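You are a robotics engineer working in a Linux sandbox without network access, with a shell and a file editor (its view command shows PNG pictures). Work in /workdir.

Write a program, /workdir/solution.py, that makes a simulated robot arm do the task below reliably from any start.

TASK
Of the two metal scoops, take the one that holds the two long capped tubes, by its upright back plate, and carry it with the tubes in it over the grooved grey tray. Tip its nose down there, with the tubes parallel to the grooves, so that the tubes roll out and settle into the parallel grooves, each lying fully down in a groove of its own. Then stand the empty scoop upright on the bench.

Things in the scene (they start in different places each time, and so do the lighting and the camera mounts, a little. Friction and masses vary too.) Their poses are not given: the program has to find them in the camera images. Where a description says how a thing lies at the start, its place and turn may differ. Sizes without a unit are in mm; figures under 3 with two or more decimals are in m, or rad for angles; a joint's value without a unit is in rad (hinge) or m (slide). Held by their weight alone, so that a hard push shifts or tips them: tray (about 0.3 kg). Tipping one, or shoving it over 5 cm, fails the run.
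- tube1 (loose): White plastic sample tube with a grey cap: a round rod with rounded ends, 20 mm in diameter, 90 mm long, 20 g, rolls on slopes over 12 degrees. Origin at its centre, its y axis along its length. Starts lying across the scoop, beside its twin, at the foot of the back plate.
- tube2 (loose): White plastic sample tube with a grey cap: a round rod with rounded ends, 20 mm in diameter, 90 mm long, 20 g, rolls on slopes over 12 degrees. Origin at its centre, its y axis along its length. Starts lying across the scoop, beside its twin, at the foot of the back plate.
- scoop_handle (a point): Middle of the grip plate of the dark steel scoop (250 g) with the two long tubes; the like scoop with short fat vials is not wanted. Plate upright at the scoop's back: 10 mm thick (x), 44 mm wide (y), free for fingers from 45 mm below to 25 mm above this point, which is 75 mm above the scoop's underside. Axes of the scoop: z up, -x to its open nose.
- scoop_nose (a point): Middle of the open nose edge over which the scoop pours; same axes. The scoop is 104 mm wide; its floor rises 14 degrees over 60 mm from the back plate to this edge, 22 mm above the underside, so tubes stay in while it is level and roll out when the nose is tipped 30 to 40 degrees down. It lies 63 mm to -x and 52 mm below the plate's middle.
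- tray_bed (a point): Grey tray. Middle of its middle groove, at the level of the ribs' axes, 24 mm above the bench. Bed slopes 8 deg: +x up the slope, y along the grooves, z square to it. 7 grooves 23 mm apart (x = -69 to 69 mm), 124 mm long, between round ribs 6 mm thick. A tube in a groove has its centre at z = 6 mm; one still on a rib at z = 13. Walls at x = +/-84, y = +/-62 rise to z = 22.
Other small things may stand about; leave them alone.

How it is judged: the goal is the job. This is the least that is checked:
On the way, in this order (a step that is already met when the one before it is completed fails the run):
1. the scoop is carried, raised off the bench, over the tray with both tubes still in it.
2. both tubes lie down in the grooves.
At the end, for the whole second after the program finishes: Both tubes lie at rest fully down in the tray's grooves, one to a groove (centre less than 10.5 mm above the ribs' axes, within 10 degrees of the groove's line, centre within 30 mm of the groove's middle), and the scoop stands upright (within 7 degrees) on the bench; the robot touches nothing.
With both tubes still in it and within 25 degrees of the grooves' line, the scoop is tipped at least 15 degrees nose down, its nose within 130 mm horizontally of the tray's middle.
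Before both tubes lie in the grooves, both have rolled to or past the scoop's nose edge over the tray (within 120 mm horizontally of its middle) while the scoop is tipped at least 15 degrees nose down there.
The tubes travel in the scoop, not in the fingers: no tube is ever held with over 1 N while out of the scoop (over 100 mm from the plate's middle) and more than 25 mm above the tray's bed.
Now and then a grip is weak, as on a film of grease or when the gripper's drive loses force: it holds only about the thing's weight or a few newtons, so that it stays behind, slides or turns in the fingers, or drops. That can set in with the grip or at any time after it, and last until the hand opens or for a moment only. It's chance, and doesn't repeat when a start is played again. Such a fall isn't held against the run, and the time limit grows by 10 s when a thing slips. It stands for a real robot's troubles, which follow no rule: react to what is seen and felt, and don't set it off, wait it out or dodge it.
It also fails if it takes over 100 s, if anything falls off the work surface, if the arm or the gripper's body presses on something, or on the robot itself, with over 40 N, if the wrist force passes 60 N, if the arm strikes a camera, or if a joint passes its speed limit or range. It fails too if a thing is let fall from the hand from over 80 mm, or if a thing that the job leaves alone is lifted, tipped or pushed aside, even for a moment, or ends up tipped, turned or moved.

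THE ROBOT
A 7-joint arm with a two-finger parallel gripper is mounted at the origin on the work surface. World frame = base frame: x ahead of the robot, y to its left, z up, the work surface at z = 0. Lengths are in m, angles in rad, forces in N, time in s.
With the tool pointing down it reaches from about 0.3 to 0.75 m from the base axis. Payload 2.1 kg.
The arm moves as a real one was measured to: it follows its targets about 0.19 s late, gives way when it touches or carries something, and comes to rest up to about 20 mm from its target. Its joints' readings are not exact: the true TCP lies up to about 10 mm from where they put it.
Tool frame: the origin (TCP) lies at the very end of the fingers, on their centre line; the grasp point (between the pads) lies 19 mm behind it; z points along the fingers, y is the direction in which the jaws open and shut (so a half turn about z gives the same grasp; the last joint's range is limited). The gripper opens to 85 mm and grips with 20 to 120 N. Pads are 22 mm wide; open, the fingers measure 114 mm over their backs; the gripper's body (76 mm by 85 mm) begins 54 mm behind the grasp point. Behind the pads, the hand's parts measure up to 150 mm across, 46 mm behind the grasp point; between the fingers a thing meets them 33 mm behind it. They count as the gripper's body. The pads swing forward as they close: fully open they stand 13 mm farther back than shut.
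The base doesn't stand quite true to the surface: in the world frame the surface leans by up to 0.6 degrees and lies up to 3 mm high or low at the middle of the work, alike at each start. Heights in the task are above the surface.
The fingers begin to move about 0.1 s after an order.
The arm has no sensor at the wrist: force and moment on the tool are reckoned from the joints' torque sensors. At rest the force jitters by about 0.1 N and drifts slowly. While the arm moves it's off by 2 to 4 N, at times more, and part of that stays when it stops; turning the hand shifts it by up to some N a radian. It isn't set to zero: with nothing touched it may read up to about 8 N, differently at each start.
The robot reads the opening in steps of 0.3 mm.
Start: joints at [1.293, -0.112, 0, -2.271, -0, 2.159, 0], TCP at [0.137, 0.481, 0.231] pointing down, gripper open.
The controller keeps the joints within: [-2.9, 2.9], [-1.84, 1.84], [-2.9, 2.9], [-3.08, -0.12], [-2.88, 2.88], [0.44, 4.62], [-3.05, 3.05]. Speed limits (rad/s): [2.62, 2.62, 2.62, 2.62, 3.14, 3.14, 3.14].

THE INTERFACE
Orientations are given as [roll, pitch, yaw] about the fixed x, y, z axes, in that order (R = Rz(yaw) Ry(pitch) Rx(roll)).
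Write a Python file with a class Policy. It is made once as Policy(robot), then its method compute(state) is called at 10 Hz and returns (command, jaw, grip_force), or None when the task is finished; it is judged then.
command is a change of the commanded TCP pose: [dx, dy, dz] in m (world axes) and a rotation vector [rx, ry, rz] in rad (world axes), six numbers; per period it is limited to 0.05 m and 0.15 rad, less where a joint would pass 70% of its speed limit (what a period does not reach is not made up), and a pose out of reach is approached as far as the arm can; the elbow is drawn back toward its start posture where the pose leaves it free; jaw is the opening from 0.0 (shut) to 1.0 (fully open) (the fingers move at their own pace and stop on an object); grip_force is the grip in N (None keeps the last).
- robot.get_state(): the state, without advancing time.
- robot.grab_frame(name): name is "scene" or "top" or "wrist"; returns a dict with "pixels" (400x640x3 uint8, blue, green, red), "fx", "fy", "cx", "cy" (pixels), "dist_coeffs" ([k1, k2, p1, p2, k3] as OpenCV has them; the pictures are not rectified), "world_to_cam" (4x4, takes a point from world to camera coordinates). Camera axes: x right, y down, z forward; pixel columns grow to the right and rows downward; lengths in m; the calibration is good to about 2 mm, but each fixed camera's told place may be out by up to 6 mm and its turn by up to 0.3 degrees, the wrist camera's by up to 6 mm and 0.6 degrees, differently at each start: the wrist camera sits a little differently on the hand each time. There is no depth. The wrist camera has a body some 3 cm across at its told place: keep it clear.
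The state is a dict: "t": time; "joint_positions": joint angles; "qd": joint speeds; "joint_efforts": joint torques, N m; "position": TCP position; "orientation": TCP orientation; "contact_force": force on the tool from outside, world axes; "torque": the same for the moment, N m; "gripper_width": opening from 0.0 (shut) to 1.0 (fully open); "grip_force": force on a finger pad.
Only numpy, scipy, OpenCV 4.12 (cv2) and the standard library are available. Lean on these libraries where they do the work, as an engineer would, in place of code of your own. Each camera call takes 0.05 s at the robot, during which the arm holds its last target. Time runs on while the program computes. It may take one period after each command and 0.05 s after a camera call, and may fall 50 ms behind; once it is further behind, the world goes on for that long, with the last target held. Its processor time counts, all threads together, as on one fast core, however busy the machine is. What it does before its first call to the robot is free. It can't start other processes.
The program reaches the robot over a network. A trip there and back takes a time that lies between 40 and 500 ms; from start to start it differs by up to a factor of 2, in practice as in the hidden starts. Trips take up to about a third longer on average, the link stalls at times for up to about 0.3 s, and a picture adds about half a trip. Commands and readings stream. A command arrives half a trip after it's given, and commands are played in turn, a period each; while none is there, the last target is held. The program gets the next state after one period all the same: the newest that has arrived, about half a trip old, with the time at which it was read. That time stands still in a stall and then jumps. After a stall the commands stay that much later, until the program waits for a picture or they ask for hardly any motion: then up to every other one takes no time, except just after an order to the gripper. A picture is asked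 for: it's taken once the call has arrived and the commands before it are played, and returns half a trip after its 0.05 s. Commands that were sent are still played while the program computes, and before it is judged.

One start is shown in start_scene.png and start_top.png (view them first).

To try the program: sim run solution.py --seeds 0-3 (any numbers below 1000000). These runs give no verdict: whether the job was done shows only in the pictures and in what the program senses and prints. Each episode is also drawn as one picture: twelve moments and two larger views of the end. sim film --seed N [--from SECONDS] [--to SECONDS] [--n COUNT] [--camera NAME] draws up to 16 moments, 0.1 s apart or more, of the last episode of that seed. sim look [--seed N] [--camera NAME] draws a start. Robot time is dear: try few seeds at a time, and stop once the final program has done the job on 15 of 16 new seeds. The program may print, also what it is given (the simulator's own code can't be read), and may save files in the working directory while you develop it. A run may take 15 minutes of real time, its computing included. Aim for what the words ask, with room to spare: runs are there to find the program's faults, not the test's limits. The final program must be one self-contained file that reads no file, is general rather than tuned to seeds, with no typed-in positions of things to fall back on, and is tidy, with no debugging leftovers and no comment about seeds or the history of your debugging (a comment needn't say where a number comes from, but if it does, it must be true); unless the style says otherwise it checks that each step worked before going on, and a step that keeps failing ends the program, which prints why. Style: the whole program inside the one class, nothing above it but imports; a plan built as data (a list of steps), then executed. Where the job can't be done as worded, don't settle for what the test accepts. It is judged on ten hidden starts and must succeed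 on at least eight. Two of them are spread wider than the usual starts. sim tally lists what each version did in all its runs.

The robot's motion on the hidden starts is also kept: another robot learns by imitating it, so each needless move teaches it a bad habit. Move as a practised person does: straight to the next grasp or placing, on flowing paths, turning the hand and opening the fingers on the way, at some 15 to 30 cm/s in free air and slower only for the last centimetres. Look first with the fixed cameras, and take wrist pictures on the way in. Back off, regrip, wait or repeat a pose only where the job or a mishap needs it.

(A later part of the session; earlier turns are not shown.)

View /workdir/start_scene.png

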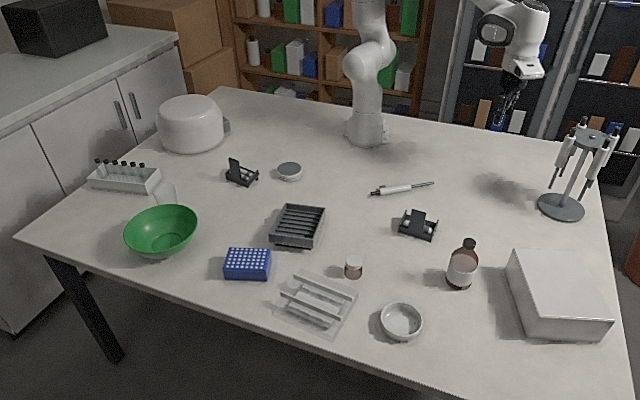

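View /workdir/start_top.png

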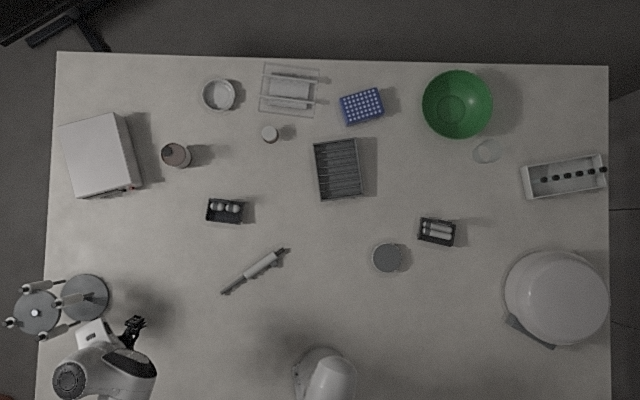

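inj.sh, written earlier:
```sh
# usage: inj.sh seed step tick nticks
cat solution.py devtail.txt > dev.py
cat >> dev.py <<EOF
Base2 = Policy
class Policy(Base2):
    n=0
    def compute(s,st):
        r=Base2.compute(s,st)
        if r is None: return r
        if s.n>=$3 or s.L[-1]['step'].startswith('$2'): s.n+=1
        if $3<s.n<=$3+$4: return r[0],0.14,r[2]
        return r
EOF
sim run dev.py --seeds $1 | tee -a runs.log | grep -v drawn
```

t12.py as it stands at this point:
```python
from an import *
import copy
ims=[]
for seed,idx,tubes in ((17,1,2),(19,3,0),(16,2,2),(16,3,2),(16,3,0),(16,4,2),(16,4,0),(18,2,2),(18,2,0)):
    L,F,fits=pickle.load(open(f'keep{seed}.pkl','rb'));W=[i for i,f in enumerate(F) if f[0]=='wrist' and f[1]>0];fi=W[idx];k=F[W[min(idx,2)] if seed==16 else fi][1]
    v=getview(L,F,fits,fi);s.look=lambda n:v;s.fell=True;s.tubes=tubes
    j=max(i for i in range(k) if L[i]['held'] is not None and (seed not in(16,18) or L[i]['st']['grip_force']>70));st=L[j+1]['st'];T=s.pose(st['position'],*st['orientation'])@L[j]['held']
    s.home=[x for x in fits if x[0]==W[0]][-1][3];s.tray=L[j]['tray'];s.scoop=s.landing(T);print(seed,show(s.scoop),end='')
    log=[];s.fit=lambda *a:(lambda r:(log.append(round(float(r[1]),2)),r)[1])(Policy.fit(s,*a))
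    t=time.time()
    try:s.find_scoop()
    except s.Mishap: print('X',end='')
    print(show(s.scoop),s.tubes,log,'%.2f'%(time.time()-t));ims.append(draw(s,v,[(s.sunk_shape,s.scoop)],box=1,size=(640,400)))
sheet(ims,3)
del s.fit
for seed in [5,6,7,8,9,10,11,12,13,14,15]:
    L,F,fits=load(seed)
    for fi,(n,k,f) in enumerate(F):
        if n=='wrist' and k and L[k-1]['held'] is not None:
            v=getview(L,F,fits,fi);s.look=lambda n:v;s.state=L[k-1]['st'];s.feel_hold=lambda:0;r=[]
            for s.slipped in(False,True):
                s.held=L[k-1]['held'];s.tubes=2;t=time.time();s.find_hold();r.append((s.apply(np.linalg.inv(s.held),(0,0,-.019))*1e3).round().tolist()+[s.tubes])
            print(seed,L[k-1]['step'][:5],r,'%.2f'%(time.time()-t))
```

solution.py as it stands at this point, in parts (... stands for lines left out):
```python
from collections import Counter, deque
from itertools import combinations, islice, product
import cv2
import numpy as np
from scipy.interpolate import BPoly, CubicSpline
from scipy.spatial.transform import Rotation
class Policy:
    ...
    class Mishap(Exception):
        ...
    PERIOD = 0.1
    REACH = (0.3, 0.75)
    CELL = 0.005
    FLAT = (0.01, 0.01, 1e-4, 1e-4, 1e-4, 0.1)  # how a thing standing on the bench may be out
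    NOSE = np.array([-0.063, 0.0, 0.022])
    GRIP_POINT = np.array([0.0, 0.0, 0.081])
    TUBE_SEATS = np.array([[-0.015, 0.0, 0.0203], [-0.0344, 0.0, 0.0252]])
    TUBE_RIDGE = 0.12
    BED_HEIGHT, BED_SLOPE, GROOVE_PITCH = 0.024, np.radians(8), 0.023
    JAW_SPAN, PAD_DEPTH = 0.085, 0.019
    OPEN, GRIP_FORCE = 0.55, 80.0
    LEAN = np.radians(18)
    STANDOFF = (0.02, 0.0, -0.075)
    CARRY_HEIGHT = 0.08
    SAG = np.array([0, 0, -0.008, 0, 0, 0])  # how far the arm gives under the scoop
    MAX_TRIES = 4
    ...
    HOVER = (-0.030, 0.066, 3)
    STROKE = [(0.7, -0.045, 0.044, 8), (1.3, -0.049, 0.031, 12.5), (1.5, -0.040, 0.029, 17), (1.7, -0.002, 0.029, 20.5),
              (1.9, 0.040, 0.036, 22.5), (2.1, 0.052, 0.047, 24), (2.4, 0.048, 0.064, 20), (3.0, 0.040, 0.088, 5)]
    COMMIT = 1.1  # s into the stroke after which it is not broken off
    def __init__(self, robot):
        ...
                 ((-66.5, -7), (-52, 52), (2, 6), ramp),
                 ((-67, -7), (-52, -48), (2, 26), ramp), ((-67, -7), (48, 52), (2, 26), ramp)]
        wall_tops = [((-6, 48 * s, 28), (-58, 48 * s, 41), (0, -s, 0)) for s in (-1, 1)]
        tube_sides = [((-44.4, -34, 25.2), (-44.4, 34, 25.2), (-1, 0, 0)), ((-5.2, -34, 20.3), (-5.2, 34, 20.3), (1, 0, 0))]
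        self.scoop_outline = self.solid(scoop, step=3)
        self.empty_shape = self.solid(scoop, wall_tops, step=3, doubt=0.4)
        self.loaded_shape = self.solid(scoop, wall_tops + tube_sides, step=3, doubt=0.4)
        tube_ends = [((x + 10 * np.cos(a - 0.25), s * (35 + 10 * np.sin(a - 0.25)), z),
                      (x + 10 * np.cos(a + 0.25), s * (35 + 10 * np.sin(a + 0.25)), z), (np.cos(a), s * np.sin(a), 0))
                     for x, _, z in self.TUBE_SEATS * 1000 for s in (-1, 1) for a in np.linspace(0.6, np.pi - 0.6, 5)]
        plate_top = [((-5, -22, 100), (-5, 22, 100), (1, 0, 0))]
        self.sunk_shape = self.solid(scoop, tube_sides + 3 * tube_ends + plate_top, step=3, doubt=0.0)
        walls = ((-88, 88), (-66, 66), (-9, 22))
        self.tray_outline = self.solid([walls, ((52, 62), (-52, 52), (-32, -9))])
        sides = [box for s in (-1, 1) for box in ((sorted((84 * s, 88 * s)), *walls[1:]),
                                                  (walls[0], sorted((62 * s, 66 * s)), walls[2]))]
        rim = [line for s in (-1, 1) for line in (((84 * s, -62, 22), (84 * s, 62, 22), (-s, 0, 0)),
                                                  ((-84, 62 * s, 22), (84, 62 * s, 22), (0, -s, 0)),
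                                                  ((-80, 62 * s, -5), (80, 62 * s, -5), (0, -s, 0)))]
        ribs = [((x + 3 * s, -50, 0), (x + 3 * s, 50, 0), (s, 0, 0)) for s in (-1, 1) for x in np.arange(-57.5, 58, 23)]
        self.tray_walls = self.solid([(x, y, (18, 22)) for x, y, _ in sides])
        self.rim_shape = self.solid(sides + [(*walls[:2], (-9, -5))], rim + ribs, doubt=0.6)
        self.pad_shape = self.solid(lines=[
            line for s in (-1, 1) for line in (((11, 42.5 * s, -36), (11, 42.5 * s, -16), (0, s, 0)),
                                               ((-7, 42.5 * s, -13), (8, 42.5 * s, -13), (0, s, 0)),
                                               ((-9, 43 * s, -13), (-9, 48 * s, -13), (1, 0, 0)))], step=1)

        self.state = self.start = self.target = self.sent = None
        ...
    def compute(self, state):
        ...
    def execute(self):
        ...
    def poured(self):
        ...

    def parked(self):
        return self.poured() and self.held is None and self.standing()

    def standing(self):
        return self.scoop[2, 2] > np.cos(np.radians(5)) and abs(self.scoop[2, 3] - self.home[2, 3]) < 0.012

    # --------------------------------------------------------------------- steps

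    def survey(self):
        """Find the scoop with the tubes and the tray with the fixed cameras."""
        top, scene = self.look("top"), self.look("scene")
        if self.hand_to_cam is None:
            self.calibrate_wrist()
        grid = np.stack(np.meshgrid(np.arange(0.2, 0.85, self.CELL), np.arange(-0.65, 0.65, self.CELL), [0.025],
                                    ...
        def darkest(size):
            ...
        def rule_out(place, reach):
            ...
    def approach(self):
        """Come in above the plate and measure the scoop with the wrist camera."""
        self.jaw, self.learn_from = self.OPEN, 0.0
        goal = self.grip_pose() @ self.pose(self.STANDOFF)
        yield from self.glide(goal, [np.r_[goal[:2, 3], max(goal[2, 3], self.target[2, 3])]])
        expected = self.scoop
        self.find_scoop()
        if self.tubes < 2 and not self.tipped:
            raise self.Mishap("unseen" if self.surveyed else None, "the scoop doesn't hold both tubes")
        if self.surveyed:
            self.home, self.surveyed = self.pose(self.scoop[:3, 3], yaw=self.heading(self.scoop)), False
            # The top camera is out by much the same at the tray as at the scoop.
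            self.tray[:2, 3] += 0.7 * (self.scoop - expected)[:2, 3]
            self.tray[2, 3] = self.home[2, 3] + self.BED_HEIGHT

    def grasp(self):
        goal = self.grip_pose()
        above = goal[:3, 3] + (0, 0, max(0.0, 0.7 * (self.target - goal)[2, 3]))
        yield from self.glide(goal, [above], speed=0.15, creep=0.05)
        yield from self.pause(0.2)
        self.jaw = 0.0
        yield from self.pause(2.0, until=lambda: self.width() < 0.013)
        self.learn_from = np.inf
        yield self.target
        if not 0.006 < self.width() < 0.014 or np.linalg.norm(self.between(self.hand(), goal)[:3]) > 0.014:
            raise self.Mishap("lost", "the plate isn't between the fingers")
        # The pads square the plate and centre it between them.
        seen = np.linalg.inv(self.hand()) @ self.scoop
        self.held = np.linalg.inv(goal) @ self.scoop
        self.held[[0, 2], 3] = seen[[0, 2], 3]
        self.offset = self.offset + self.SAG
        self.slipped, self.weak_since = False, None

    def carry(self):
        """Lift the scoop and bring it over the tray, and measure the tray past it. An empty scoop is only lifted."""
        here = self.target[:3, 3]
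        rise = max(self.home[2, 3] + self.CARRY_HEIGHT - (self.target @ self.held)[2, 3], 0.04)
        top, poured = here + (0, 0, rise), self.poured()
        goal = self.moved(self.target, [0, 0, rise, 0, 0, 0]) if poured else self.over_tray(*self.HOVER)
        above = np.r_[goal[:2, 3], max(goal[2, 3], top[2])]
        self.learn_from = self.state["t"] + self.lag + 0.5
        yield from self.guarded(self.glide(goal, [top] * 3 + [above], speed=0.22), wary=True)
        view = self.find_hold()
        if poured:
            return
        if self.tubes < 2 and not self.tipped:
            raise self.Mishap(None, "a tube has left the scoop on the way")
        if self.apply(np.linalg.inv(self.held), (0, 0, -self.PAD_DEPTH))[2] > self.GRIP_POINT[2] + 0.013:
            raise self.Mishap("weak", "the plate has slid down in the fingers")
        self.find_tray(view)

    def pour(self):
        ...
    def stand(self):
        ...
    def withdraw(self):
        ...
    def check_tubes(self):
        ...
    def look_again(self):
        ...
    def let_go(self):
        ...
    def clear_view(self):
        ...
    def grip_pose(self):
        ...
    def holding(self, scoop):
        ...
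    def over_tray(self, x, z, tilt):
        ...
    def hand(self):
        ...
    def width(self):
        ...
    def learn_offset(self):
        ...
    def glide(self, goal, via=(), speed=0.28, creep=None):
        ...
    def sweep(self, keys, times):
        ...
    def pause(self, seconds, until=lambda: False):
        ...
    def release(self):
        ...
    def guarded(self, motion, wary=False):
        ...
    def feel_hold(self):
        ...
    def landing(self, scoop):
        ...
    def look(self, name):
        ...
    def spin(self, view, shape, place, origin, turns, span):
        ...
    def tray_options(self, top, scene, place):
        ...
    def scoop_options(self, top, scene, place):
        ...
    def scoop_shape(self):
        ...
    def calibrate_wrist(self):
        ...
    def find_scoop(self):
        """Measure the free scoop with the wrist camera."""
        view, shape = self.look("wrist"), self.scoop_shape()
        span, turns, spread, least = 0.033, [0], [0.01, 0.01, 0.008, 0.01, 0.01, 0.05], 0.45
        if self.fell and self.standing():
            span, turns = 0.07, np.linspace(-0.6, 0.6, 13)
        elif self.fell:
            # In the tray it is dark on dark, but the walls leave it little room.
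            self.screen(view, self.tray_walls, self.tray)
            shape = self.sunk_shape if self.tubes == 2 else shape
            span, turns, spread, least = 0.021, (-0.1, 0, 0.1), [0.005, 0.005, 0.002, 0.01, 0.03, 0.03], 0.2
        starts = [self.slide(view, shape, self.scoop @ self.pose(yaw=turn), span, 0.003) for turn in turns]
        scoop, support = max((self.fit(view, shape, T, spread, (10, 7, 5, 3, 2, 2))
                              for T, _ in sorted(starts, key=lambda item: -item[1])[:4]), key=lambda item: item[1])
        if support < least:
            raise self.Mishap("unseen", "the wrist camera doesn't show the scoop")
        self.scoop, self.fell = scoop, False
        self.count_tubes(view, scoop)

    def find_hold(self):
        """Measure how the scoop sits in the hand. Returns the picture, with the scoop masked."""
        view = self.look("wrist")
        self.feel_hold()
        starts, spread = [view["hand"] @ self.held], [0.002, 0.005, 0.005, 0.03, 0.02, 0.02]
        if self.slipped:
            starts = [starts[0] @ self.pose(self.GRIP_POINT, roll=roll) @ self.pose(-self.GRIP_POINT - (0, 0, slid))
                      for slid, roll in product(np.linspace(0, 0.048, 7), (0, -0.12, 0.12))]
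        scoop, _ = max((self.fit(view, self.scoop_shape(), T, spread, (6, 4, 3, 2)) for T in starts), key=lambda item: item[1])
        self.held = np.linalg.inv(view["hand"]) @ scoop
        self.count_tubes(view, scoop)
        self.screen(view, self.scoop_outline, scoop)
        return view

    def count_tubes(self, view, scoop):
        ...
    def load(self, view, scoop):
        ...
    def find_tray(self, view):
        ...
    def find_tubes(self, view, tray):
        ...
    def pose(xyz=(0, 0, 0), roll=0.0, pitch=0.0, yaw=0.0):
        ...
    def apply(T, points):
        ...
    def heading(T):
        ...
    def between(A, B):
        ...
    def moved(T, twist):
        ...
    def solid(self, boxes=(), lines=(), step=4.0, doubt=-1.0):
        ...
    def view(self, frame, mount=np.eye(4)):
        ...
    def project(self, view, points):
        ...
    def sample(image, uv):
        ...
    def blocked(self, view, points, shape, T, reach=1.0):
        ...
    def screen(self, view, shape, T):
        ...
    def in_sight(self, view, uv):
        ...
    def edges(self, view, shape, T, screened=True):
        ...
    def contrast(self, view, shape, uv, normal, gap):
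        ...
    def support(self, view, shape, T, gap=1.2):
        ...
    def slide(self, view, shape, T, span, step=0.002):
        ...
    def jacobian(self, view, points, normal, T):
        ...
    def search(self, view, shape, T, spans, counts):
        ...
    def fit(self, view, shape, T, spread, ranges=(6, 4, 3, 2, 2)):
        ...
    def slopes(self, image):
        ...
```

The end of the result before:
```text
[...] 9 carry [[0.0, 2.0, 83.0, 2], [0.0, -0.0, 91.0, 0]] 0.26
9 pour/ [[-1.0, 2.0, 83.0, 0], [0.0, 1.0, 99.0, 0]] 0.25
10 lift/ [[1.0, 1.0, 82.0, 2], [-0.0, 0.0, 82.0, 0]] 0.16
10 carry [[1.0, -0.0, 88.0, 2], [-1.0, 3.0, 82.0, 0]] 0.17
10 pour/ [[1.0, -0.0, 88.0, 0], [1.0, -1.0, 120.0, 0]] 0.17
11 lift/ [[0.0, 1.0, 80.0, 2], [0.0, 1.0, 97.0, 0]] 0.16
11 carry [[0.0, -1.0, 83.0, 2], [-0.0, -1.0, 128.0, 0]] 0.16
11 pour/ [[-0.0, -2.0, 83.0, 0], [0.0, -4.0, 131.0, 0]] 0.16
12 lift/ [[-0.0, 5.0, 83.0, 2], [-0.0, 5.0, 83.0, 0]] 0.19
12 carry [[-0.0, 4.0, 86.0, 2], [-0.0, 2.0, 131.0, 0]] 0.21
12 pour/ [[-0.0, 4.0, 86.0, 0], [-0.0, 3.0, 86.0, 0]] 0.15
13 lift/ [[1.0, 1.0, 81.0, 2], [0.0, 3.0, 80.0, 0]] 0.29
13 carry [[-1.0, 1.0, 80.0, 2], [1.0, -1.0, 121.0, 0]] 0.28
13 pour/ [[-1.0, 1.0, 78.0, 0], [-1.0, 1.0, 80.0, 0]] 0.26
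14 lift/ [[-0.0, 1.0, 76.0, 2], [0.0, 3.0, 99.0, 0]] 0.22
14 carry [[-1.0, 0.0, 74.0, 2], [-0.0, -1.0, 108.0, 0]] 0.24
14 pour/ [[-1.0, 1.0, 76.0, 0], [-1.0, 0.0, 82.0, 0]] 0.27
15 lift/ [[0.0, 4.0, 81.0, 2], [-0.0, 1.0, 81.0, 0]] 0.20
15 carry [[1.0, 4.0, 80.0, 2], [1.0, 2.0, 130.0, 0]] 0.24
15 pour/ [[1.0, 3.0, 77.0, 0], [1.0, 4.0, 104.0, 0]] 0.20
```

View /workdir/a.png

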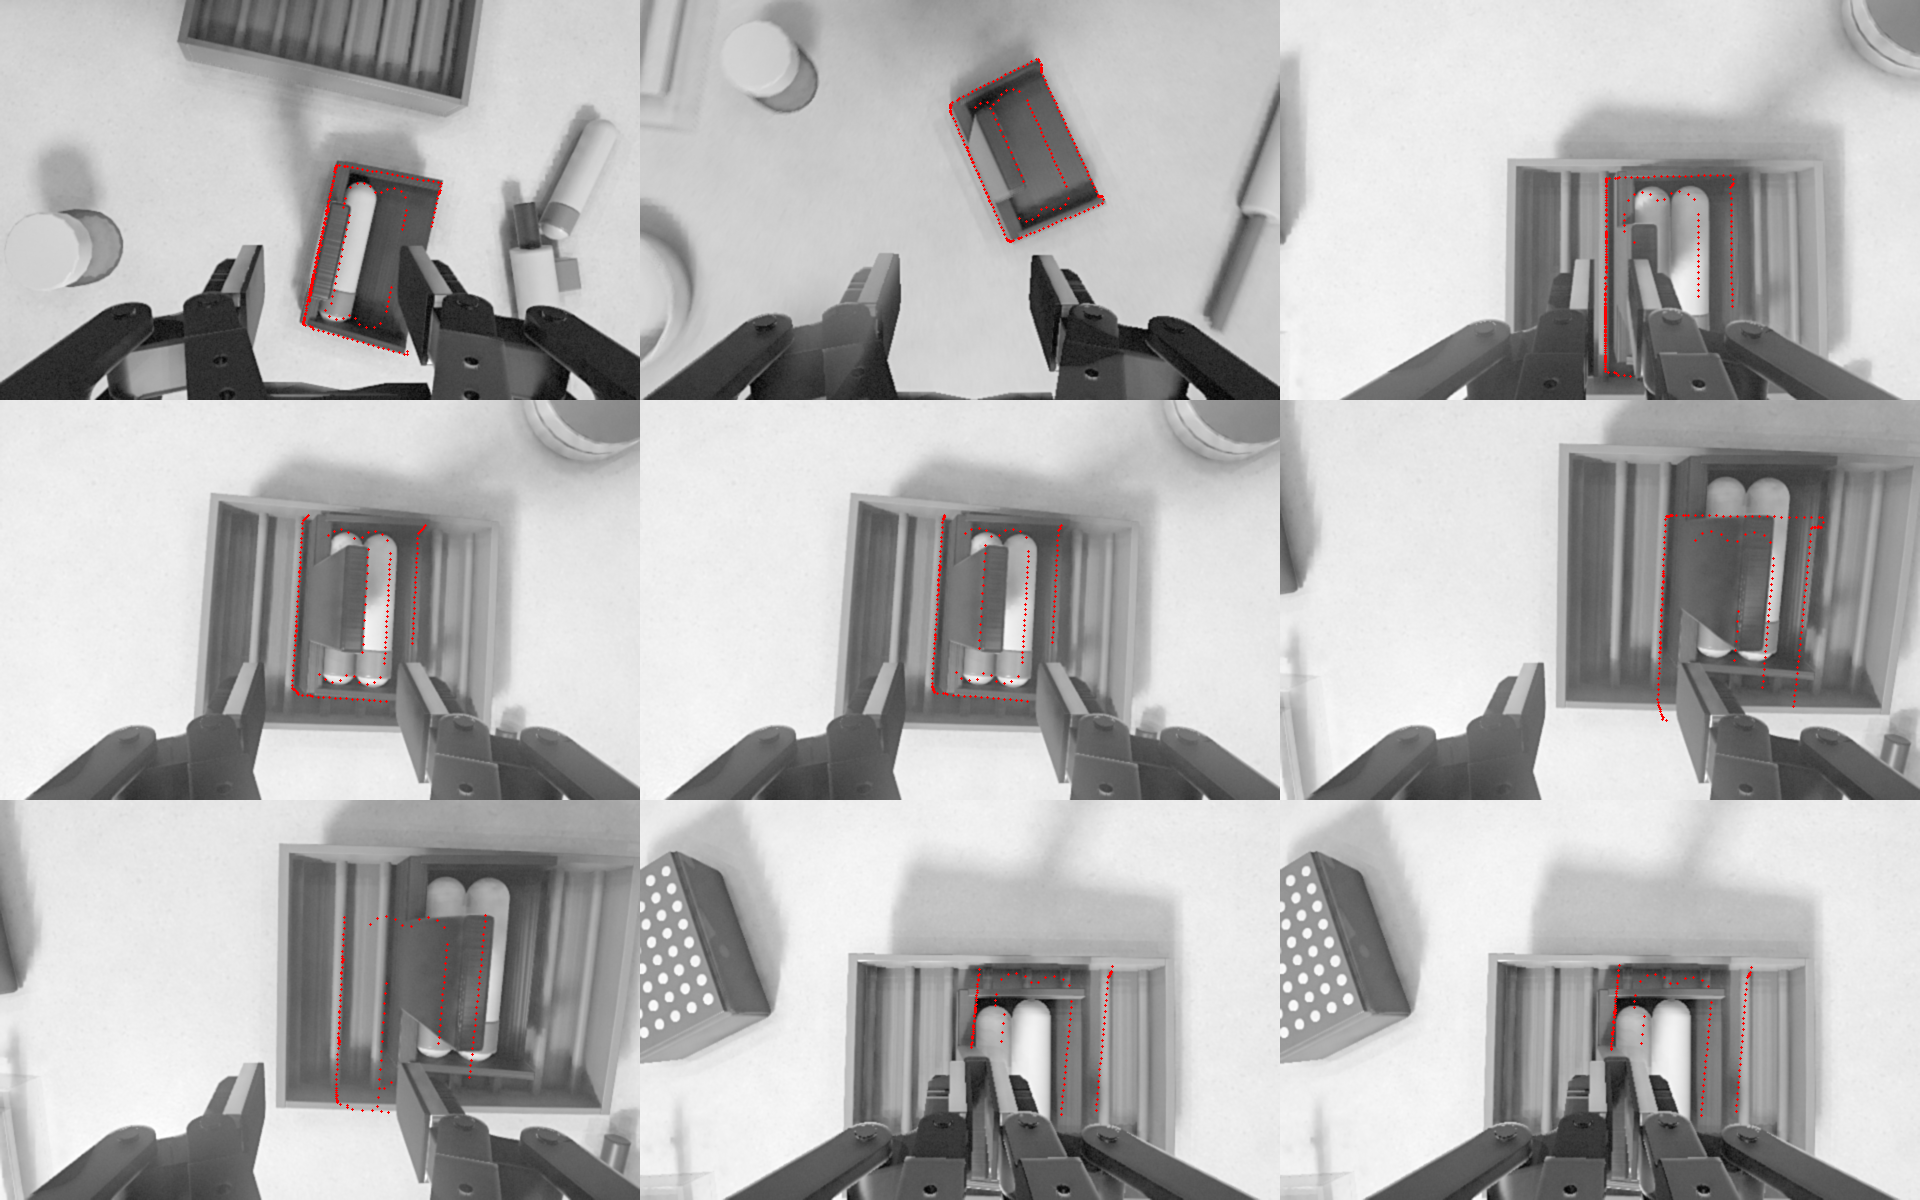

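```bash
cd /workdir && python3 - <<'E'
t=open('solution.py').read()
def rep(a,b):
    global t
    assert t.count(a)==1,a
    t=t.replace(a,b)
def block(a,b,new):
    global t
    i=t.index(a);j=t.index(b,i);t=t[:i]+new+t[j:]
block("        tube_ends = [","        walls = ((-88","")
block("        self.tray_walls =","        self.rim_shape =","")
block("        span, turns, spread, least =","        self.scoop, self.fell = scoop, False",'''        span, turns = (0.07, np.linspace(-0.6, 0.6, 13)) if self.fell else (0.033, [0])
        starts = [self.slide(view, shape, self.scoop @ self.pose(yaw=turn), span, 0.003) for turn in turns]
        scoop, support = max((self.fit(view, shape, T, [0.01, 0.01, 0.008, 0.01, 0.01, 0.05], (10, 7, 5, 3, 2, 2))
                              for T, _ in sorted(starts, key=lambda item: -item[1])[:4]), key=lambda item: item[1])
        if support < 0.45:
            raise self.Mishap("unseen", "the wrist camera doesn't show the scoop")
''')
rep('"""Measure the free scoop with the wrist camera."""','"""Measure the scoop on the bench with the wrist camera; seek it farther after a fall."""')
rep("        self.jaw, self.learn_from = self.OPEN, 0.0\n","        in_tray = self.fell and not self.standing()\n        self.jaw, self.learn_from = 1.0 if in_tray else self.OPEN, 0.0\n")
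rep("        expected = self.scoop\n",'''        if in_tray:
            # There it is dark on dark, but the walls leave it little room: the wide-open fingers will find it.
            return
        expected = self.scoop
''')
rep("        self.slipped, self.weak_since = False, None\n\n    def carry","        self.slipped, self.fell, self.weak_since = self.fell, False, None\n\n    def carry")
open('solution.py','w').write(t)
t=open('t12.py').read()
t=t[:t.index('for seed,idx,tubes')]+t[t.index('for seed in [5'):]
t=t.replace("v=getview(L,F,fits,fi);s.look=lambda n:v;","s.look=lambda n:getview(L,F,fits,fi);")
open('t12.py','w').write(t)
E
python3 t12.py
```

```text
5 lift/ [[-1.0, 3.0, 82.0, 2], [-1.0, 3.0, 82.0, 2]] 0.57
5 carry [[-1.0, 3.0, 81.0, 2], [-1.0, 3.0, 81.0, 2]] 0.59
5 pour/ [[-0.0, 3.0, 83.0, 0], [-0.0, 3.0, 85.0, 0]] 0.58
6 lift/ [[1.0, 3.0, 82.0, 2], [0.0, 2.0, 82.0, 2]] 0.58
6 carry [[-0.0, 2.0, 81.0, 2], [0.0, 1.0, 82.0, 2]] 0.61
6 pour/ [[0.0, 1.0, 83.0, 0], [0.0, 1.0, 83.0, 0]] 0.60
7 lift/ [[1.0, 3.0, 82.0, 2], [1.0, 3.0, 82.0, 2]] 0.60
7 carry [[1.0, 2.0, 83.0, 2], [1.0, 2.0, 85.0, 2]] 0.59
7 pour/ [[0.0, 2.0, 83.0, 0], [0.0, 2.0, 83.0, 0]] 0.61
8 lift/ [[1.0, 0.0, 79.0, 2], [1.0, 0.0, 79.0, 2]] 0.55
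8 carry [[1.0, -0.0, 79.0, 2], [1.0, -0.0, 79.0, 2]] 0.57
8 pour/ [[1.0, -1.0, 80.0, 0], [1.0, -1.0, 80.0, 0]] 0.40
9 lift/ [[0.0, 2.0, 83.0, 2], [0.0, 2.0, 83.0, 2]] 0.50
9 carry [[0.0, 2.0, 83.0, 2], [0.0, 2.0, 84.0, 2]] 0.55
9 pour/ [[-1.0, 2.0, 83.0, 0], [-1.0, 3.0, 83.0, 0]] 0.52
10 lift/ [[1.0, 1.0, 82.0, 2], [1.0, 1.0, 82.0, 2]] 0.49
10 carry [[1.0, -0.0, 88.0, 2], [1.0, 1.0, 89.0, 2]] 0.42
10 pour/ [[1.0, -0.0, 88.0, 0], [1.0, -0.0, 91.0, 0]] 0.48
11 lift/ [[0.0, 1.0, 80.0, 2], [0.0, 1.0, 80.0, 2]] 0.35
11 carry [[0.0, -1.0, 83.0, 2], [1.0, -0.0, 83.0, 2]] 0.55
11 pour/ [[-0.0, -2.0, 83.0, 0], [-0.0, -2.0, 83.0, 0]] 0.54
12 lift/ [[-0.0, 5.0, 83.0, 2], [-0.0, 5.0, 83.0, 2]] 0.41
12 carry [[-0.0, 4.0, 86.0, 2], [-0.0, 4.0, 86.0, 2]] 0.56
12 pour/ [[-0.0, 4.0, 86.0, 0], [-0.0, 4.0, 86.0, 0]] 0.57
13 lift/ [[1.0, 1.0, 81.0, 2], [1.0, 1.0, 81.0, 2]] 0.57
13 carry [[-1.0, 1.0, 80.0, 2], [-1.0, 1.0, 80.0, 2]] 0.55
13 pour/ [[-1.0, 1.0, 78.0, 0], [-1.0, 1.0, 78.0, 0]] 0.54
14 lift/ [[-0.0, 1.0, 76.0, 2], [-0.0, 1.0, 76.0, 2]] 0.45
14 carry [[-1.0, 0.0, 74.0, 2], [-1.0, 0.0, 74.0, 2]] 0.57
14 pour/ [[-1.0, 1.0, 76.0, 0], [-1.0, 1.0, 76.0, 0]] 0.57
15 lift/ [[0.0, 4.0, 81.0, 2], [0.0, 4.0, 81.0, 2]] 0.56
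15 carry [[1.0, 4.0, 80.0, 2], [1.0, 4.0, 80.0, 2]] 0.52
15 pour/ [[1.0, 3.0, 77.0, 0], [1.0, 3.0, 77.0, 0]] 0.53
```

```bash
cd /workdir && python3 - <<'E'
t=open('solution.py').read()
def rep(a,b):
    global t
    assert t.count(a)==1,a
    t=t.replace(a,b)
rep("        if self.apply(np.linalg.inv(self.held), (0, 0, -self.PAD_DEPTH))[2] > self.GRIP_POINT[2] + 0.013:\n","        if self.hangs_low():\n")
rep("        self.held = np.linalg.inv(view[\"hand\"]) @ scoop\n","        self.held = np.linalg.inv(view[\"hand\"]) @ scoop\n        self.slipped = self.weak_since is not None or self.hangs_low()\n")
rep("    # --------------------------------------------------------------------- steps\n","""    def hangs_low(self):
        return self.apply(np.linalg.inv(self.held), (0, 0, -self.PAD_DEPTH))[2] > self.GRIP_POINT[2] + 0.013

    # --------------------------------------------------------------------- steps
""")
open('solution.py','w').write(t)
E
sh inj.sh 18 pour 2 3; python3 an.py n 18; sh inj.sh 16 pour 2 4; cp a.png b.png; python3 an.py n 16
```

View /workdir/b.png

View /workdir/a.png

```text
seed 18: ran (22.91 s, 1.23 s of it while the program computed)
  peaks (forces smoothed over 0.04 s; joint_speed as a share of its limit): {'wrist_N': 12.11, 'joint_speed': 0.34}
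  printed:
    Done: the tubes lie in the tray, 1 groove(s) apart, and the scoop stands on the bench.
    LOG 28280
1 run
seed 18 lag 0.7355333333333334
  approach/glide loaded_shape 0.78 [611.19 373.72   2.     0.01   0.3   15.93] inhand [  -6.75    9.1   137.17 -162.76   -0.09   88.99]
  carry/guarded loaded_shape 0.62 [554.53  18.92  71.83  -0.27  -1.1  -12.77] inhand [  26.44   -0.74   55.84 -162.16   -0.8    90.  ]
  carry/guarded rim_shape 0.57 [536.27  21.5   28.55   0.01  -8.   -13.98] inhand [  38.34  -20.52   96.82 -161.85    5.38   93.3 ]
  pour/guarded loaded_shape 0.61 [624.11  -0.99  55.97   0.16  -9.17 -15.02] inhand [  39.68    1.05   92.47 -162.61   -0.3    90.11]
  stand/guarded empty_shape 0.93 [610.14 365.54 106.22  -0.75   0.3   14.77] inhand [  40.39    2.01   97.08 -163.37   -0.96   90.18]
  withdraw/glide empty_shape 0.75 [611.08 370.09   1.99  -0.05  -0.06  16.84] inhand [   4.09    0.59  137.07 -162.89   -0.52   91.03]
seed 16: ran (26.62 s, 1.12 s of it while the program computed)
  peaks (forces smoothed over 0.04 s; joint_speed as a share of its limit): {'wrist_N': 11.23, 'joint_speed': 0.37}
  printed:
    11.7 s, pour: the grip has gone weak
    11.9 s, stand: the scoop has slid out of the fingers
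    Done: the tubes lie in the tray, 2 groove(s) apart, and the scoop stands on the bench.
    LOG 70222
1 run
seed 16 lag 0.7466666666666666
  approach/glide loaded_shape 0.82 [ 481.63 -195.23    2.99    0.41   -0.33   38.71] inhand [  -8.28   13.89  148.89 -162.61    0.05   87.13]
  carry/guarded loaded_shape 0.66 [500.95  10.24  76.18  -0.07  -3.7   -0.87] inhand [  23.97   -0.86   61.06 -161.92   -0.13   89.95]
  carry/guarded rim_shape 0.69 [486.1   22.98  28.41   0.01  -8.01  -4.86] inhand [  50.38  -19.07  101.5  -162.14    2.75   95.05]
  carry/guarded loaded_shape 0.65 [514.75  15.19  49.98   0.32  -5.06  -5.89] inhand [  24.53   -1.75   63.11 -161.68   -0.59   89.79]
  carry/guarded rim_shape 0.51 [487.74  26.05  28.12   0.02  -8.02  -5.09] inhand [  38.03  -31.76   78.69 -161.89    2.47   89.95]
  pour/guarded loaded_shape 0.74 [578.94  13.92 108.52   0.92 -10.44  -6.3 ] inhand [  24.95   -0.63   63.8  -161.33   -0.29   90.11]
  withdraw/glide empty_shape 0.76 [ 471.82 -191.54    3.65    0.04   -0.01   40.14] inhand [  30.08  -17.45  118.22 -160.77   -0.32   88.97]
```

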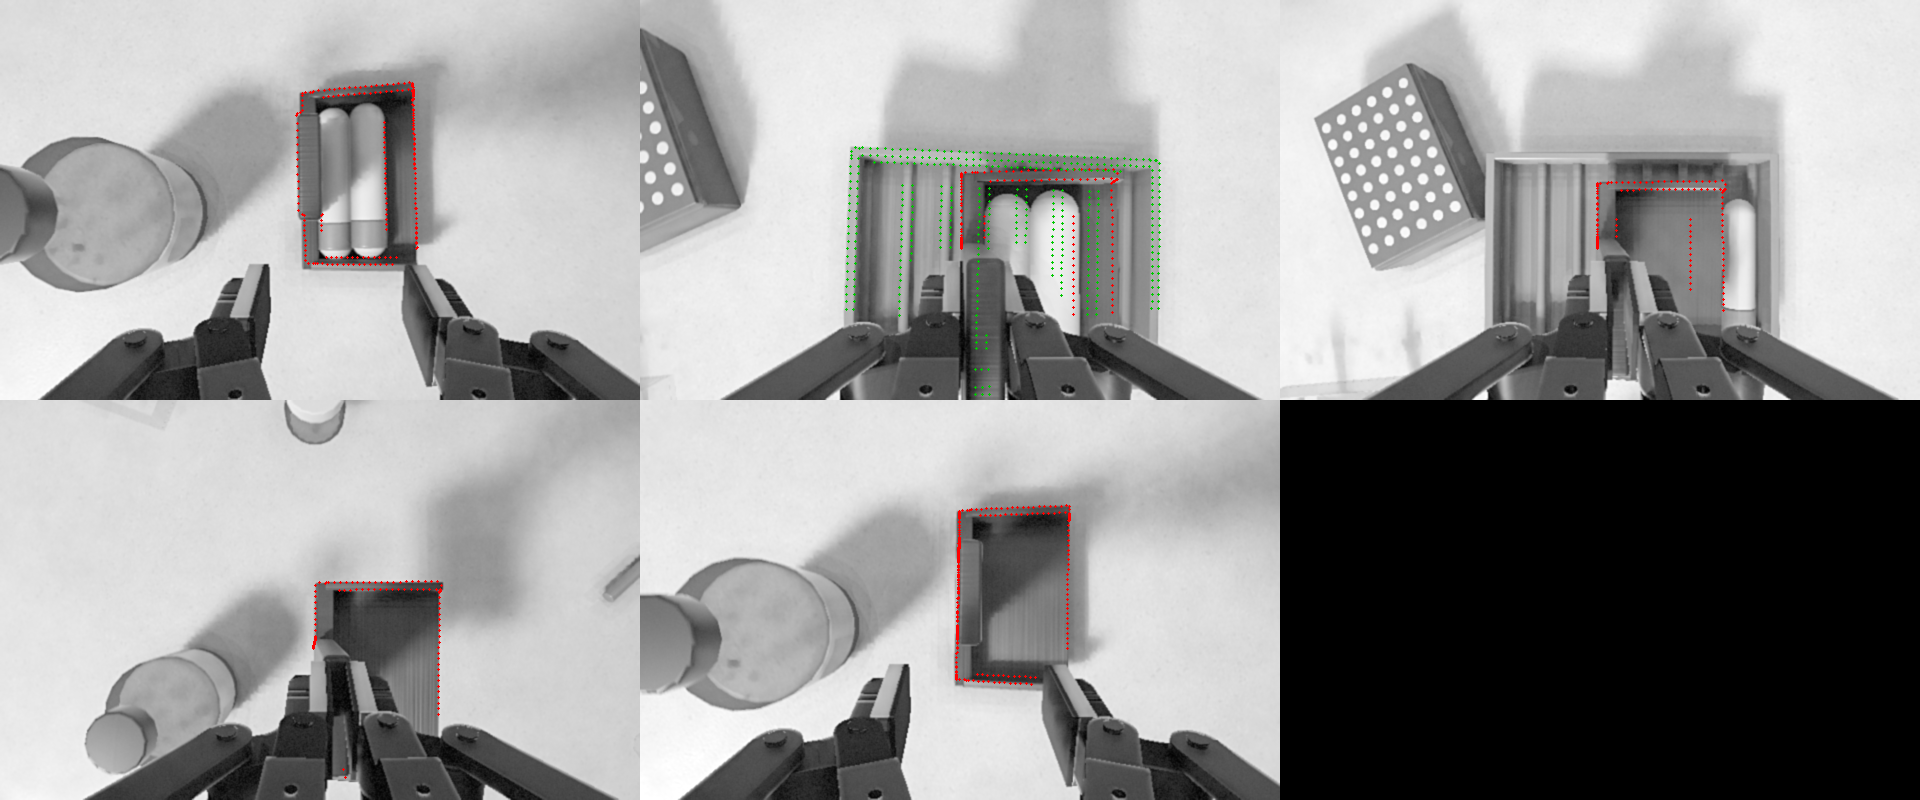

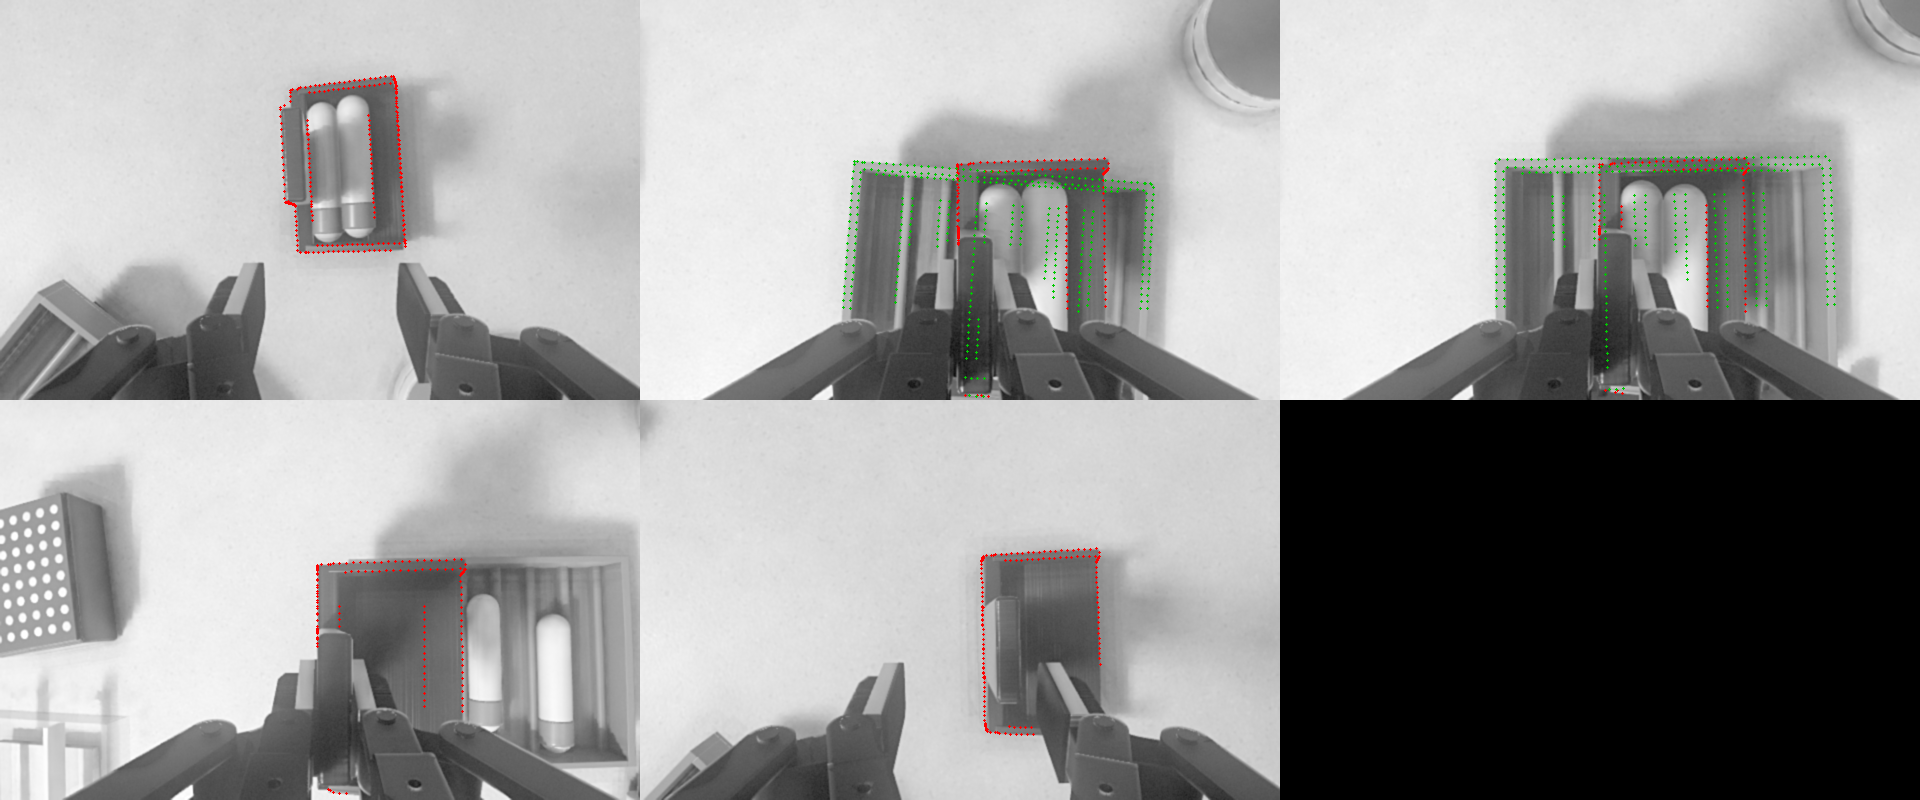

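```bash
cd /workdir && python3 an.py t 16 | sed -n 72,160p | cut -c1-140
```

```text
70 10.62 pour/guarded [-38.5  -7.1  66.1   0.    4.4   2.1] [ -5.5   4.2 -11.3] [ 1.9  0.5 -1.6] w8.9 g79 
71 10.73 pour/guarded [-38.4  -7.1  65.7  -0.    4.4   2. ] [ -5.5   3.9 -11.1] [ 2.1  0.2 -1.3] w8.9 g79 
72 10.89 pour/guarded [-37.9  -7.   66.   -0.    4.4   1.9] [ -5.4   3.7 -11. ] [ 1.8  0.5 -1. ] w8.9 g79 
73 10.97 pour/guarded [-37.8  -7.   66.1  -0.    4.4   1.9] [ -5.2   3.4 -10.8] [ 1.6  0.5 -1. ] w8.9 g79 
74 11.10 pour/guarded [-37.8  -7.   66.1  -0.    4.4   1.9] [ -5.1   3.2 -10.7] [ 1.6  0.6 -1.2] w8.9 g79 
75 11.20 pour/guarded [-37.8  -7.   66.1  -0.    4.3   1.8] [ -5.    3.1 -10.6] [ 1.8  0.7 -1.2] w8.9 g79 
76 11.30 pour/guarded [-37.7  -6.8  66.   -0.    4.3   1.7] [ -4.9   2.9 -10.4] [ 1.8  0.7 -1.2] w8.9 g79 
77 11.39 pour/guarded [-37.6  -6.4  65.9  -0.1   4.2   1.3] [ -4.8   2.6 -10.2] [2.  0.8 2.4] w11.5 g0 
78 11.50 pour/guarded [-37.5  -5.8  65.7  -0.1   4.    0.8] [-4.6  2.2 -9.9] [1.3 0.8 2. ] w11.8 g0 
79 11.59 pour/guarded [-36.5  -5.6  65.3  -0.2   3.6   0.4] [-4.2  1.9 -9.4] [1.8 0.8 2.3] w11.8 g0 
80 11.66 stand/guarded [12.2 -6.  23.7  0.   4.4 -0.1] [-3.7  1.5 -8.9] [1.8 0.7 2.3] w11.8 g0 
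81 11.76 stand/guarded [12.7 -5.7 14.7 -0.1  3.3 -1.3] [-3.1  1.3 -8.7] [ 0.6  0.1 10.4] w11.8 g5 
82 11.90 let_go/pause [14.2 -5.6 13.8 -0.4  2.  -1.4] [-2.   0.9  0.1] [ 1.4 -0.8 11.6] w0.0 g5 
83 11.98 let_go/pause [14.9 -5.5 14.  -0.6  1.3 -1.4] [-0.7  0.5 -0.2] [ 1.7 -0.8  9.2] w-0.0 g4 
84 12.10 let_go/pause [15.  -5.4 13.9 -0.7  0.6 -1.4] [0.5 0.1 0.2] [ 1.5 -1.2 11.6] w-0.0 g5 
85 12.18 let_go/glide [14.9 -5.3  6.4 -0.8  0.1 -1.4] [ 1.7 -0.3  1. ] [ 1.6 -0.9 12.5] w-0.0 g5 
86 12.28 let_go/glide [14.  -5.2 -8.5 -0.8 -0.  -1.3] [ 2.7 -0.7  2.2] [ 1.3 -0.7 11.2] w-0.0 g4 
87 12.38 let_go/glide [ 12.7  -5.2 -20.7  -0.8  -0.   -1.3] [ 4.1 -1.3  3. ] [1.2 0.2 8.9] w-0.0 g3 
88 12.50 let_go/glide [ 13.1  -4.6 -24.4  -0.7  -0.3  -1.1] [ 5.1 -1.7  3.7] [ 5.1 -1.9 11.9] w17.0 g4 
89 12.59 approach/glide [ 10.7 -16.5 -24.9  -0.6  -1.1  -0.4] [ 6.4 -1.7  4.5] [ 4.7 -0.8 11.4] w30.5 g4 
90 12.59 approach/glide [  4.7 -36.1 -26.2  -0.7  -1.6   0.2] [ 7.5 -1.8  5.2] [ 4.7 -0.8 11.4] w30.5 g4 
91 12.79 approach/glide [  2.7 -41.4 -26.7  -0.6  -1.9   0.5] [ 9.3 -1.9  6. ] [ 4.1 -0.5  6.4] w46.6 g2 
92 12.89 grasp/glide [  1.2 -39.7 -25.6  -0.4  -1.9   0.4] [10.3 -2.   6.2] [1.9 0.3 2.1] w46.9 g0 
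93 12.98 grasp/glide [ -3.3 -33.7 -22.5  -0.1  -1.7   0.3] [10.5 -1.8  6.2] [2.  0.3 1.3] w46.9 g0 
94 13.05 grasp/glide [ -6.5 -24.2 -14.7  -0.   -1.6   0.4] [10.3 -1.4  6.1] [1.8 0.3 0.8] w46.9 g0 
95 13.18 grasp/glide [-10.6  -8.9   0.6   0.2  -1.5   0.2] [ 9.8 -0.3  5.9] [ 1.8 -1.6  2.6] w61.0 g0 
96 13.25 grasp/glide [-13.5   6.7  13.8   0.4  -1.2   0.3] [ 9.3 -0.1  4.1] [ 2.2 -2.2  2.5] w70.5 g0 
97 13.40 grasp/glide [-16.1  32.6  30.3   0.6  -0.5   0.9] [ 7.9 -0.3  3. ] [3.6 0.6 3.2] w84.9 g0 
98 13.49 grasp/glide [-16.7  41.9  42.4   0.6  -0.3   1.3] [ 6.2 -0.4  2.2] [3.7 0.4 3.8] w84.9 g0 
99 13.57 grasp/glide [-17.   43.1  49.7   0.6  -0.2   1.3] [ 5.1 -0.3  1.7] [ 3.7 -0.5  3.9] w84.9 g0 
100 13.68 grasp/glide [-17.5  40.1  51.6   0.5   0.    1. ] [ 3.8 -0.1  1.1] [ 3.3 -0.2  3.9] w84.9 g0 
101 13.78 grasp/glide [-18.3  34.   49.5   0.4   0.5   0.3] [2.6 0.2 0.7] [2.4 0.4 3.2] w84.9 g0 
102 13.85 grasp/glide [-18.3  28.3  46.5   0.3   0.7  -0.2] [1.6 0.3 0.3] [1.6 0.4 2.9] w84.9 g0 
103 13.97 grasp/pause [-15.5  17.1  38.2   0.1   0.8  -0.6] [0.9 0.4 0. ] [ 2.4 -1.1  3.7] w84.9 g0 
104 14.10 grasp/pause [-12.7   7.2  24.8   0.1   1.1  -0.7] [ 0.2  0.4 -0.2] [ 2.5 -1.1  3.4] w84.9 g0 
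105 14.17 grasp/pause [-12.2   4.4  17.4   0.1   1.3  -0.5] [-0.5  0.5 -0.5] [ 1.9 -0.2  3.1] w84.9 g0 
106 14.28 grasp/pause [-12.4   2.5   6.2   0.1   1.8  -0.2] [-1.6  0.7 -0.8] [ 2.  -0.1  2.2] w84.9 g0 
107 14.39 grasp/pause [-12.7   2.5  -0.3   0.2   2.    0.1] [-2.8  1.  -1.2] [1.5 0.1 1.6] w84.9 g0 
108 14.48 grasp/pause [-12.5   2.7  -2.6   0.2   2.1   0.2] [-4.   1.3 -1.8] [1.  0.1 1.7] w84.9 g0 
109 14.59 grasp/pause [-11.3   2.7  -2.6   0.2   1.9   0.4] [-4.5  1.5 -2. ] [0.8 0.1 2. ] w84.9 g0 
110 14.67 grasp/pause [-10.3   2.6  -2.    0.2   1.8   0.4] [-4.9  1.6 -1.9] [0.4 0.3 1.9] w84.9 g0 
111 14.73 grasp/pause [-9.4  2.5 -1.6  0.2  1.7  0.5] [-5.2  1.8 -1.9] [0.6 0.2 1.8] w82.6 g0 
112 14.88 grasp/pause [-8.   2.1 -1.   0.2  1.5  0.6] [-5.4  1.9 -1.8] [0.9 0.1 2.1] w62.4 g0 
113 14.98 grasp/pause [-7.2  1.7 -0.7  0.2  1.3  0.7] [-5.6  1.9 -1.7] [0.5 0.4 2.1] w47.5 g0 
114 15.10 grasp/pause [-6.3  1.3 -0.4  0.2  1.1  0.6] [-5.9  1.9 -1.6] [0.6 0.3 1.6] w29.3 g0 
115 15.18 grasp/pause [-6.   1.1 -0.2  0.2  1.   0.5] [-6.1  1.9 -1.5] [-0.8  0.6  3.6] w17.5 g1 
116 15.28 grasp [-3.9  0.8  0.8  0.1  0.7  0.5] [-6.2  1.9 -1.4] [2.  0.7 0.1] w8.9 g79 
117 15.34 carry/guarded [-36.7  -0.5  24.8   0.2   0.6   0.4] [-6.2  1.9 -9.4] [ 1.5  0.  -1.4] w8.9 g79 
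118 15.45 carry/guarded [-36.6  -0.7  24.4   0.2   0.6   0.3] [-6.2  1.9 -9.4] [1.3 0.  0.5] w8.9 g79 
119 15.58 carry/guarded [-36.5  -0.7  24.4   0.2   0.6   0.2] [-6.2  1.9 -9.4] [1.2 0.2 0.9] w8.9 g79 
120 15.68 carry/guarded [-36.5  -0.7  24.3   0.1   0.6   0.2] [-6.2  1.9 -9.4] [1.1 0.2 1.1] w8.9 g79 
121 16.43 pour/guarded [-22.4  -7.4  60.3   0.2   3.6  -0.7] [-6.2  1.9 -9.4] [ 2.8 -0.  -1.8] w8.9 g79 
122 16.85 pour/guarded [-24.3  -7.4  60.5   0.1   3.8  -0.7] [-5.6  1.5 -9.3] [ 2.2 -0.1 -2.1] w8.9 g79 
123 16.94 pour/guarded [-24.3  -7.4  60.5   0.1   3.9  -0.7] [-5.1  1.3 -9.3] [ 2.2 -0.2 -2.1] w8.9 g79 
124 17.06 pour/guarded [-24.3  -7.4  60.5   0.1   3.9  -0.7] [-4.6  1.  -9.3] [ 2.2 -0.1 -2.1] w8.9 g79 
125 17.14 pour/guarded [-24.3  -7.4  60.5   0.1   3.9  -0.7] [-4.1  0.7 -9.3] [ 2.2 -0.1 -2.2] w8.9 g79 
126 17.27 pour/guarded [-24.3  -7.4  60.5   0.1   3.9  -0.7] [-3.6  0.5 -9.2] [ 2.2 -0.2 -2.2] w8.9 g79 
127 17.38 pour/guarded [-24.3  -7.3  60.5   0.1   3.9  -0.7] [-3.   0.2 -9.2] [ 2.2 -0.2 -2.1] w8.9 g79 
128 17.49 pour/guarded [-25.2  -6.7  60.1   0.1   3.9  -0.6] [-2.4 -0.1 -9.1] [ 2.9 -0.3 -1.2] w8.9 g79 
129 17.58 pour/guarded [-28.   -6.1  58.9   0.    4.2  -0.4] [-1.9 -0.2 -9.4] [ 2.3 -0.5 -1.5] w8.9 g79 
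130 17.68 pour/guarded [-31.4  -4.8  56.4   0.1   4.3  -0.1] [-1.7 -0.2 -9.9] [ 2.7 -0.2 -1.2] w8.9 g79 
131 17.79 pour/guarded [-33.8  -3.7  52.    0.1   3.8   0.1] [ -1.4  -0.2 -10.6] [ 2.5 -0.3 -1. ] w8.9 g79 
132 17.88 pour/guarded [-36.2  -3.   47.9  -0.    3.1   0.2] [ -1.1  -0.2 -11.4] [ 2.7 -0.7 -1.5] w8.9 g79 
133 17.98 pour/guarded [-39.1  -2.2  44.1  -0.1   2.5   0.3] [ -0.7  -0.2 -12.1] [ 2.5 -0.7 -1.7] w8.9 g79 
134 18.09 pour/guarded [-43.1  -1.3  40.3  -0.2   1.8   0.3] [ -0.5  -0.3 -12.7] [ 2.1 -0.2 -0.9] w8.9 g79 
135 18.18 pour/guarded [-45.7  -0.9  38.   -0.2   1.4   0.3] [ -0.4  -0.4 -13.1] [ 2.  -0.3 -0.4] w8.9 g79 
136 18.29 pour/guarded [-47.5  -0.7  35.8  -0.2   0.9   0.4] [ -0.3  -0.5 -13.3] [ 2.3 -0.8 -0.7] w8.9 g79 
137 18.38 pour/guarded [-48.2  -0.5  34.2  -0.2   0.3   0.4] [ -0.3  -0.6 -13.4] [ 2.3 -0.5 -0.9] w8.9 g79 
138 18.47 pour/guarded [-48.2  -0.2  32.9  -0.2  -0.4   0.4] [ -0.2  -0.5 -13.5] [ 2.2 -0.5 -0.8] w8.9 g79 
139 18.56 pour/guarded [-47.6   0.3  31.6  -0.3  -1.6   0.5] [  0.1  -0.4 -13.4] [ 2.4 -0.7 -0.7] w8.9 g79 
140 18.69 pour/guarded [-45.7   1.3  30.   -0.5  -4.2   0.6] [  0.7   0.  -13.3] [ 1.5 -0.7 -0.1] w8.9 g79 
141 18.79 pour/guarded [-42.4   2.3  29.3  -0.7  -6.5   0.7] [  1.1   0.5 -13.3] [ 0.7 -0.6 -1.2] w8.9 g79 
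142 18.87 pour/guarded [-37.5   2.8  29.4  -0.6  -8.2   0.7] [  1.1   1.  -13.4] [ 0.1 -0.5 -2.2] w8.9 g79 
143 18.98 pour/guarded [-25.8   3.1  30.9  -0.4 -10.4   0.6] [  1.    1.3 -13.1] [-0.6  0.9 -1.7] w8.9 g79 
144 19.09 pour/guarded [ -9.6   2.1  36.2  -0.1 -11.9   0.4] [  1.    1.4 -12.5] [-0.7 -0.  -1.9] w8.9 g79 
145 19.17 pour/guarded [  4.9   1.8  40.9   0.  -13.   -0. ] [  0.9   1.3 -11.8] [ 1.1 -0.9 -1.5] w8.9 g81 
146 19.27 pour/guarded [ 23.6   1.8  46.5   0.2 -14.3  -0.4] [  0.5   1.3 -10.5] [ 1.4 -0.2 -0.6] w8.9 g83 
147 19.38 pour/guarded [ 37.1   1.9  51.3   0.3 -15.3  -0.6] [-1.   1.4 -9. ] [ 2.2  0.4 -0.6] w8.9 g84 
148 19.48 pour/guarded [ 41.7   2.3  53.8   0.4 -15.8  -0.7] [-2.5  1.7 -9.1] [1.2 0.7 0.1] w8.9 g83 
149 19.57 pour/guarded [ 44.    3.7  55.6   0.7 -15.8  -1. ] [-3.4  2.1 -9. ] [ 1.4  0.4 -0.6] w8.9 g83 
150 19.63 pour/guarded [ 43.8   4.4  56.8   1.  -15.3  -1.2] [-4.   2.5 -9.1] [ 1.5  0.9 -0.9] w8.9 g83 
151 20.41 stand/guarded [ 0.6 -2.1  1.3 -0.1 -2.7 -0.9] [-4.5  2.3 -9.6] [ 2.4 -0.3  0.4] w8.9 g83 
152 20.51 stand/guarded [ 4.6  5.3 -0.4 -0.1 -2.7 -2.1] [-4.4  2.1 -9.7] [ 2.6 -0.5  0.1] w8.9 g83 
153 20.62 stand/guarded [10.9 20.2 -1.2  0.  -2.8 -4.5] [-4.3  1.9 -9.7] [ 2.6 -0.7 -0.1] w8.9 g83 
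154 20.70 stand/guarded [19.5 40.4 -1.2  0.2 -3.2 -7.9] [-4.2  1.7 -9.8] [ 2.6 -0.7  0.1] w8.9 g83 
155 20.82 stand/guarded [ 29.   62.6  -0.9   0.5  -3.7 -11.6] [-4.1  1.6 -9.8] [ 2.4 -0.7  0. ] w8.9 g83 
156 20.91 stand/guarded [ 38.5  84.6  -0.8   0.7  -4.1 -15.3] [-4.   1.5 -9.9] [ 2.4 -0.9  0.2] w8.9 g83 
157 21.02 stand/guarded [ 47.9 106.7  -0.8   0.9  -4.4 -18.6] [-3.9  1.4 -9.9] [ 2.3 -0.8  0.2] w8.9 g83 
158 21.12 stand/guarded [ 57.3 127.9  -0.6   1.   -4.6 -21.5] [ -3.6   1.3 -10.1] [ 2.   0.6 -0. ] w8.9 g83
```

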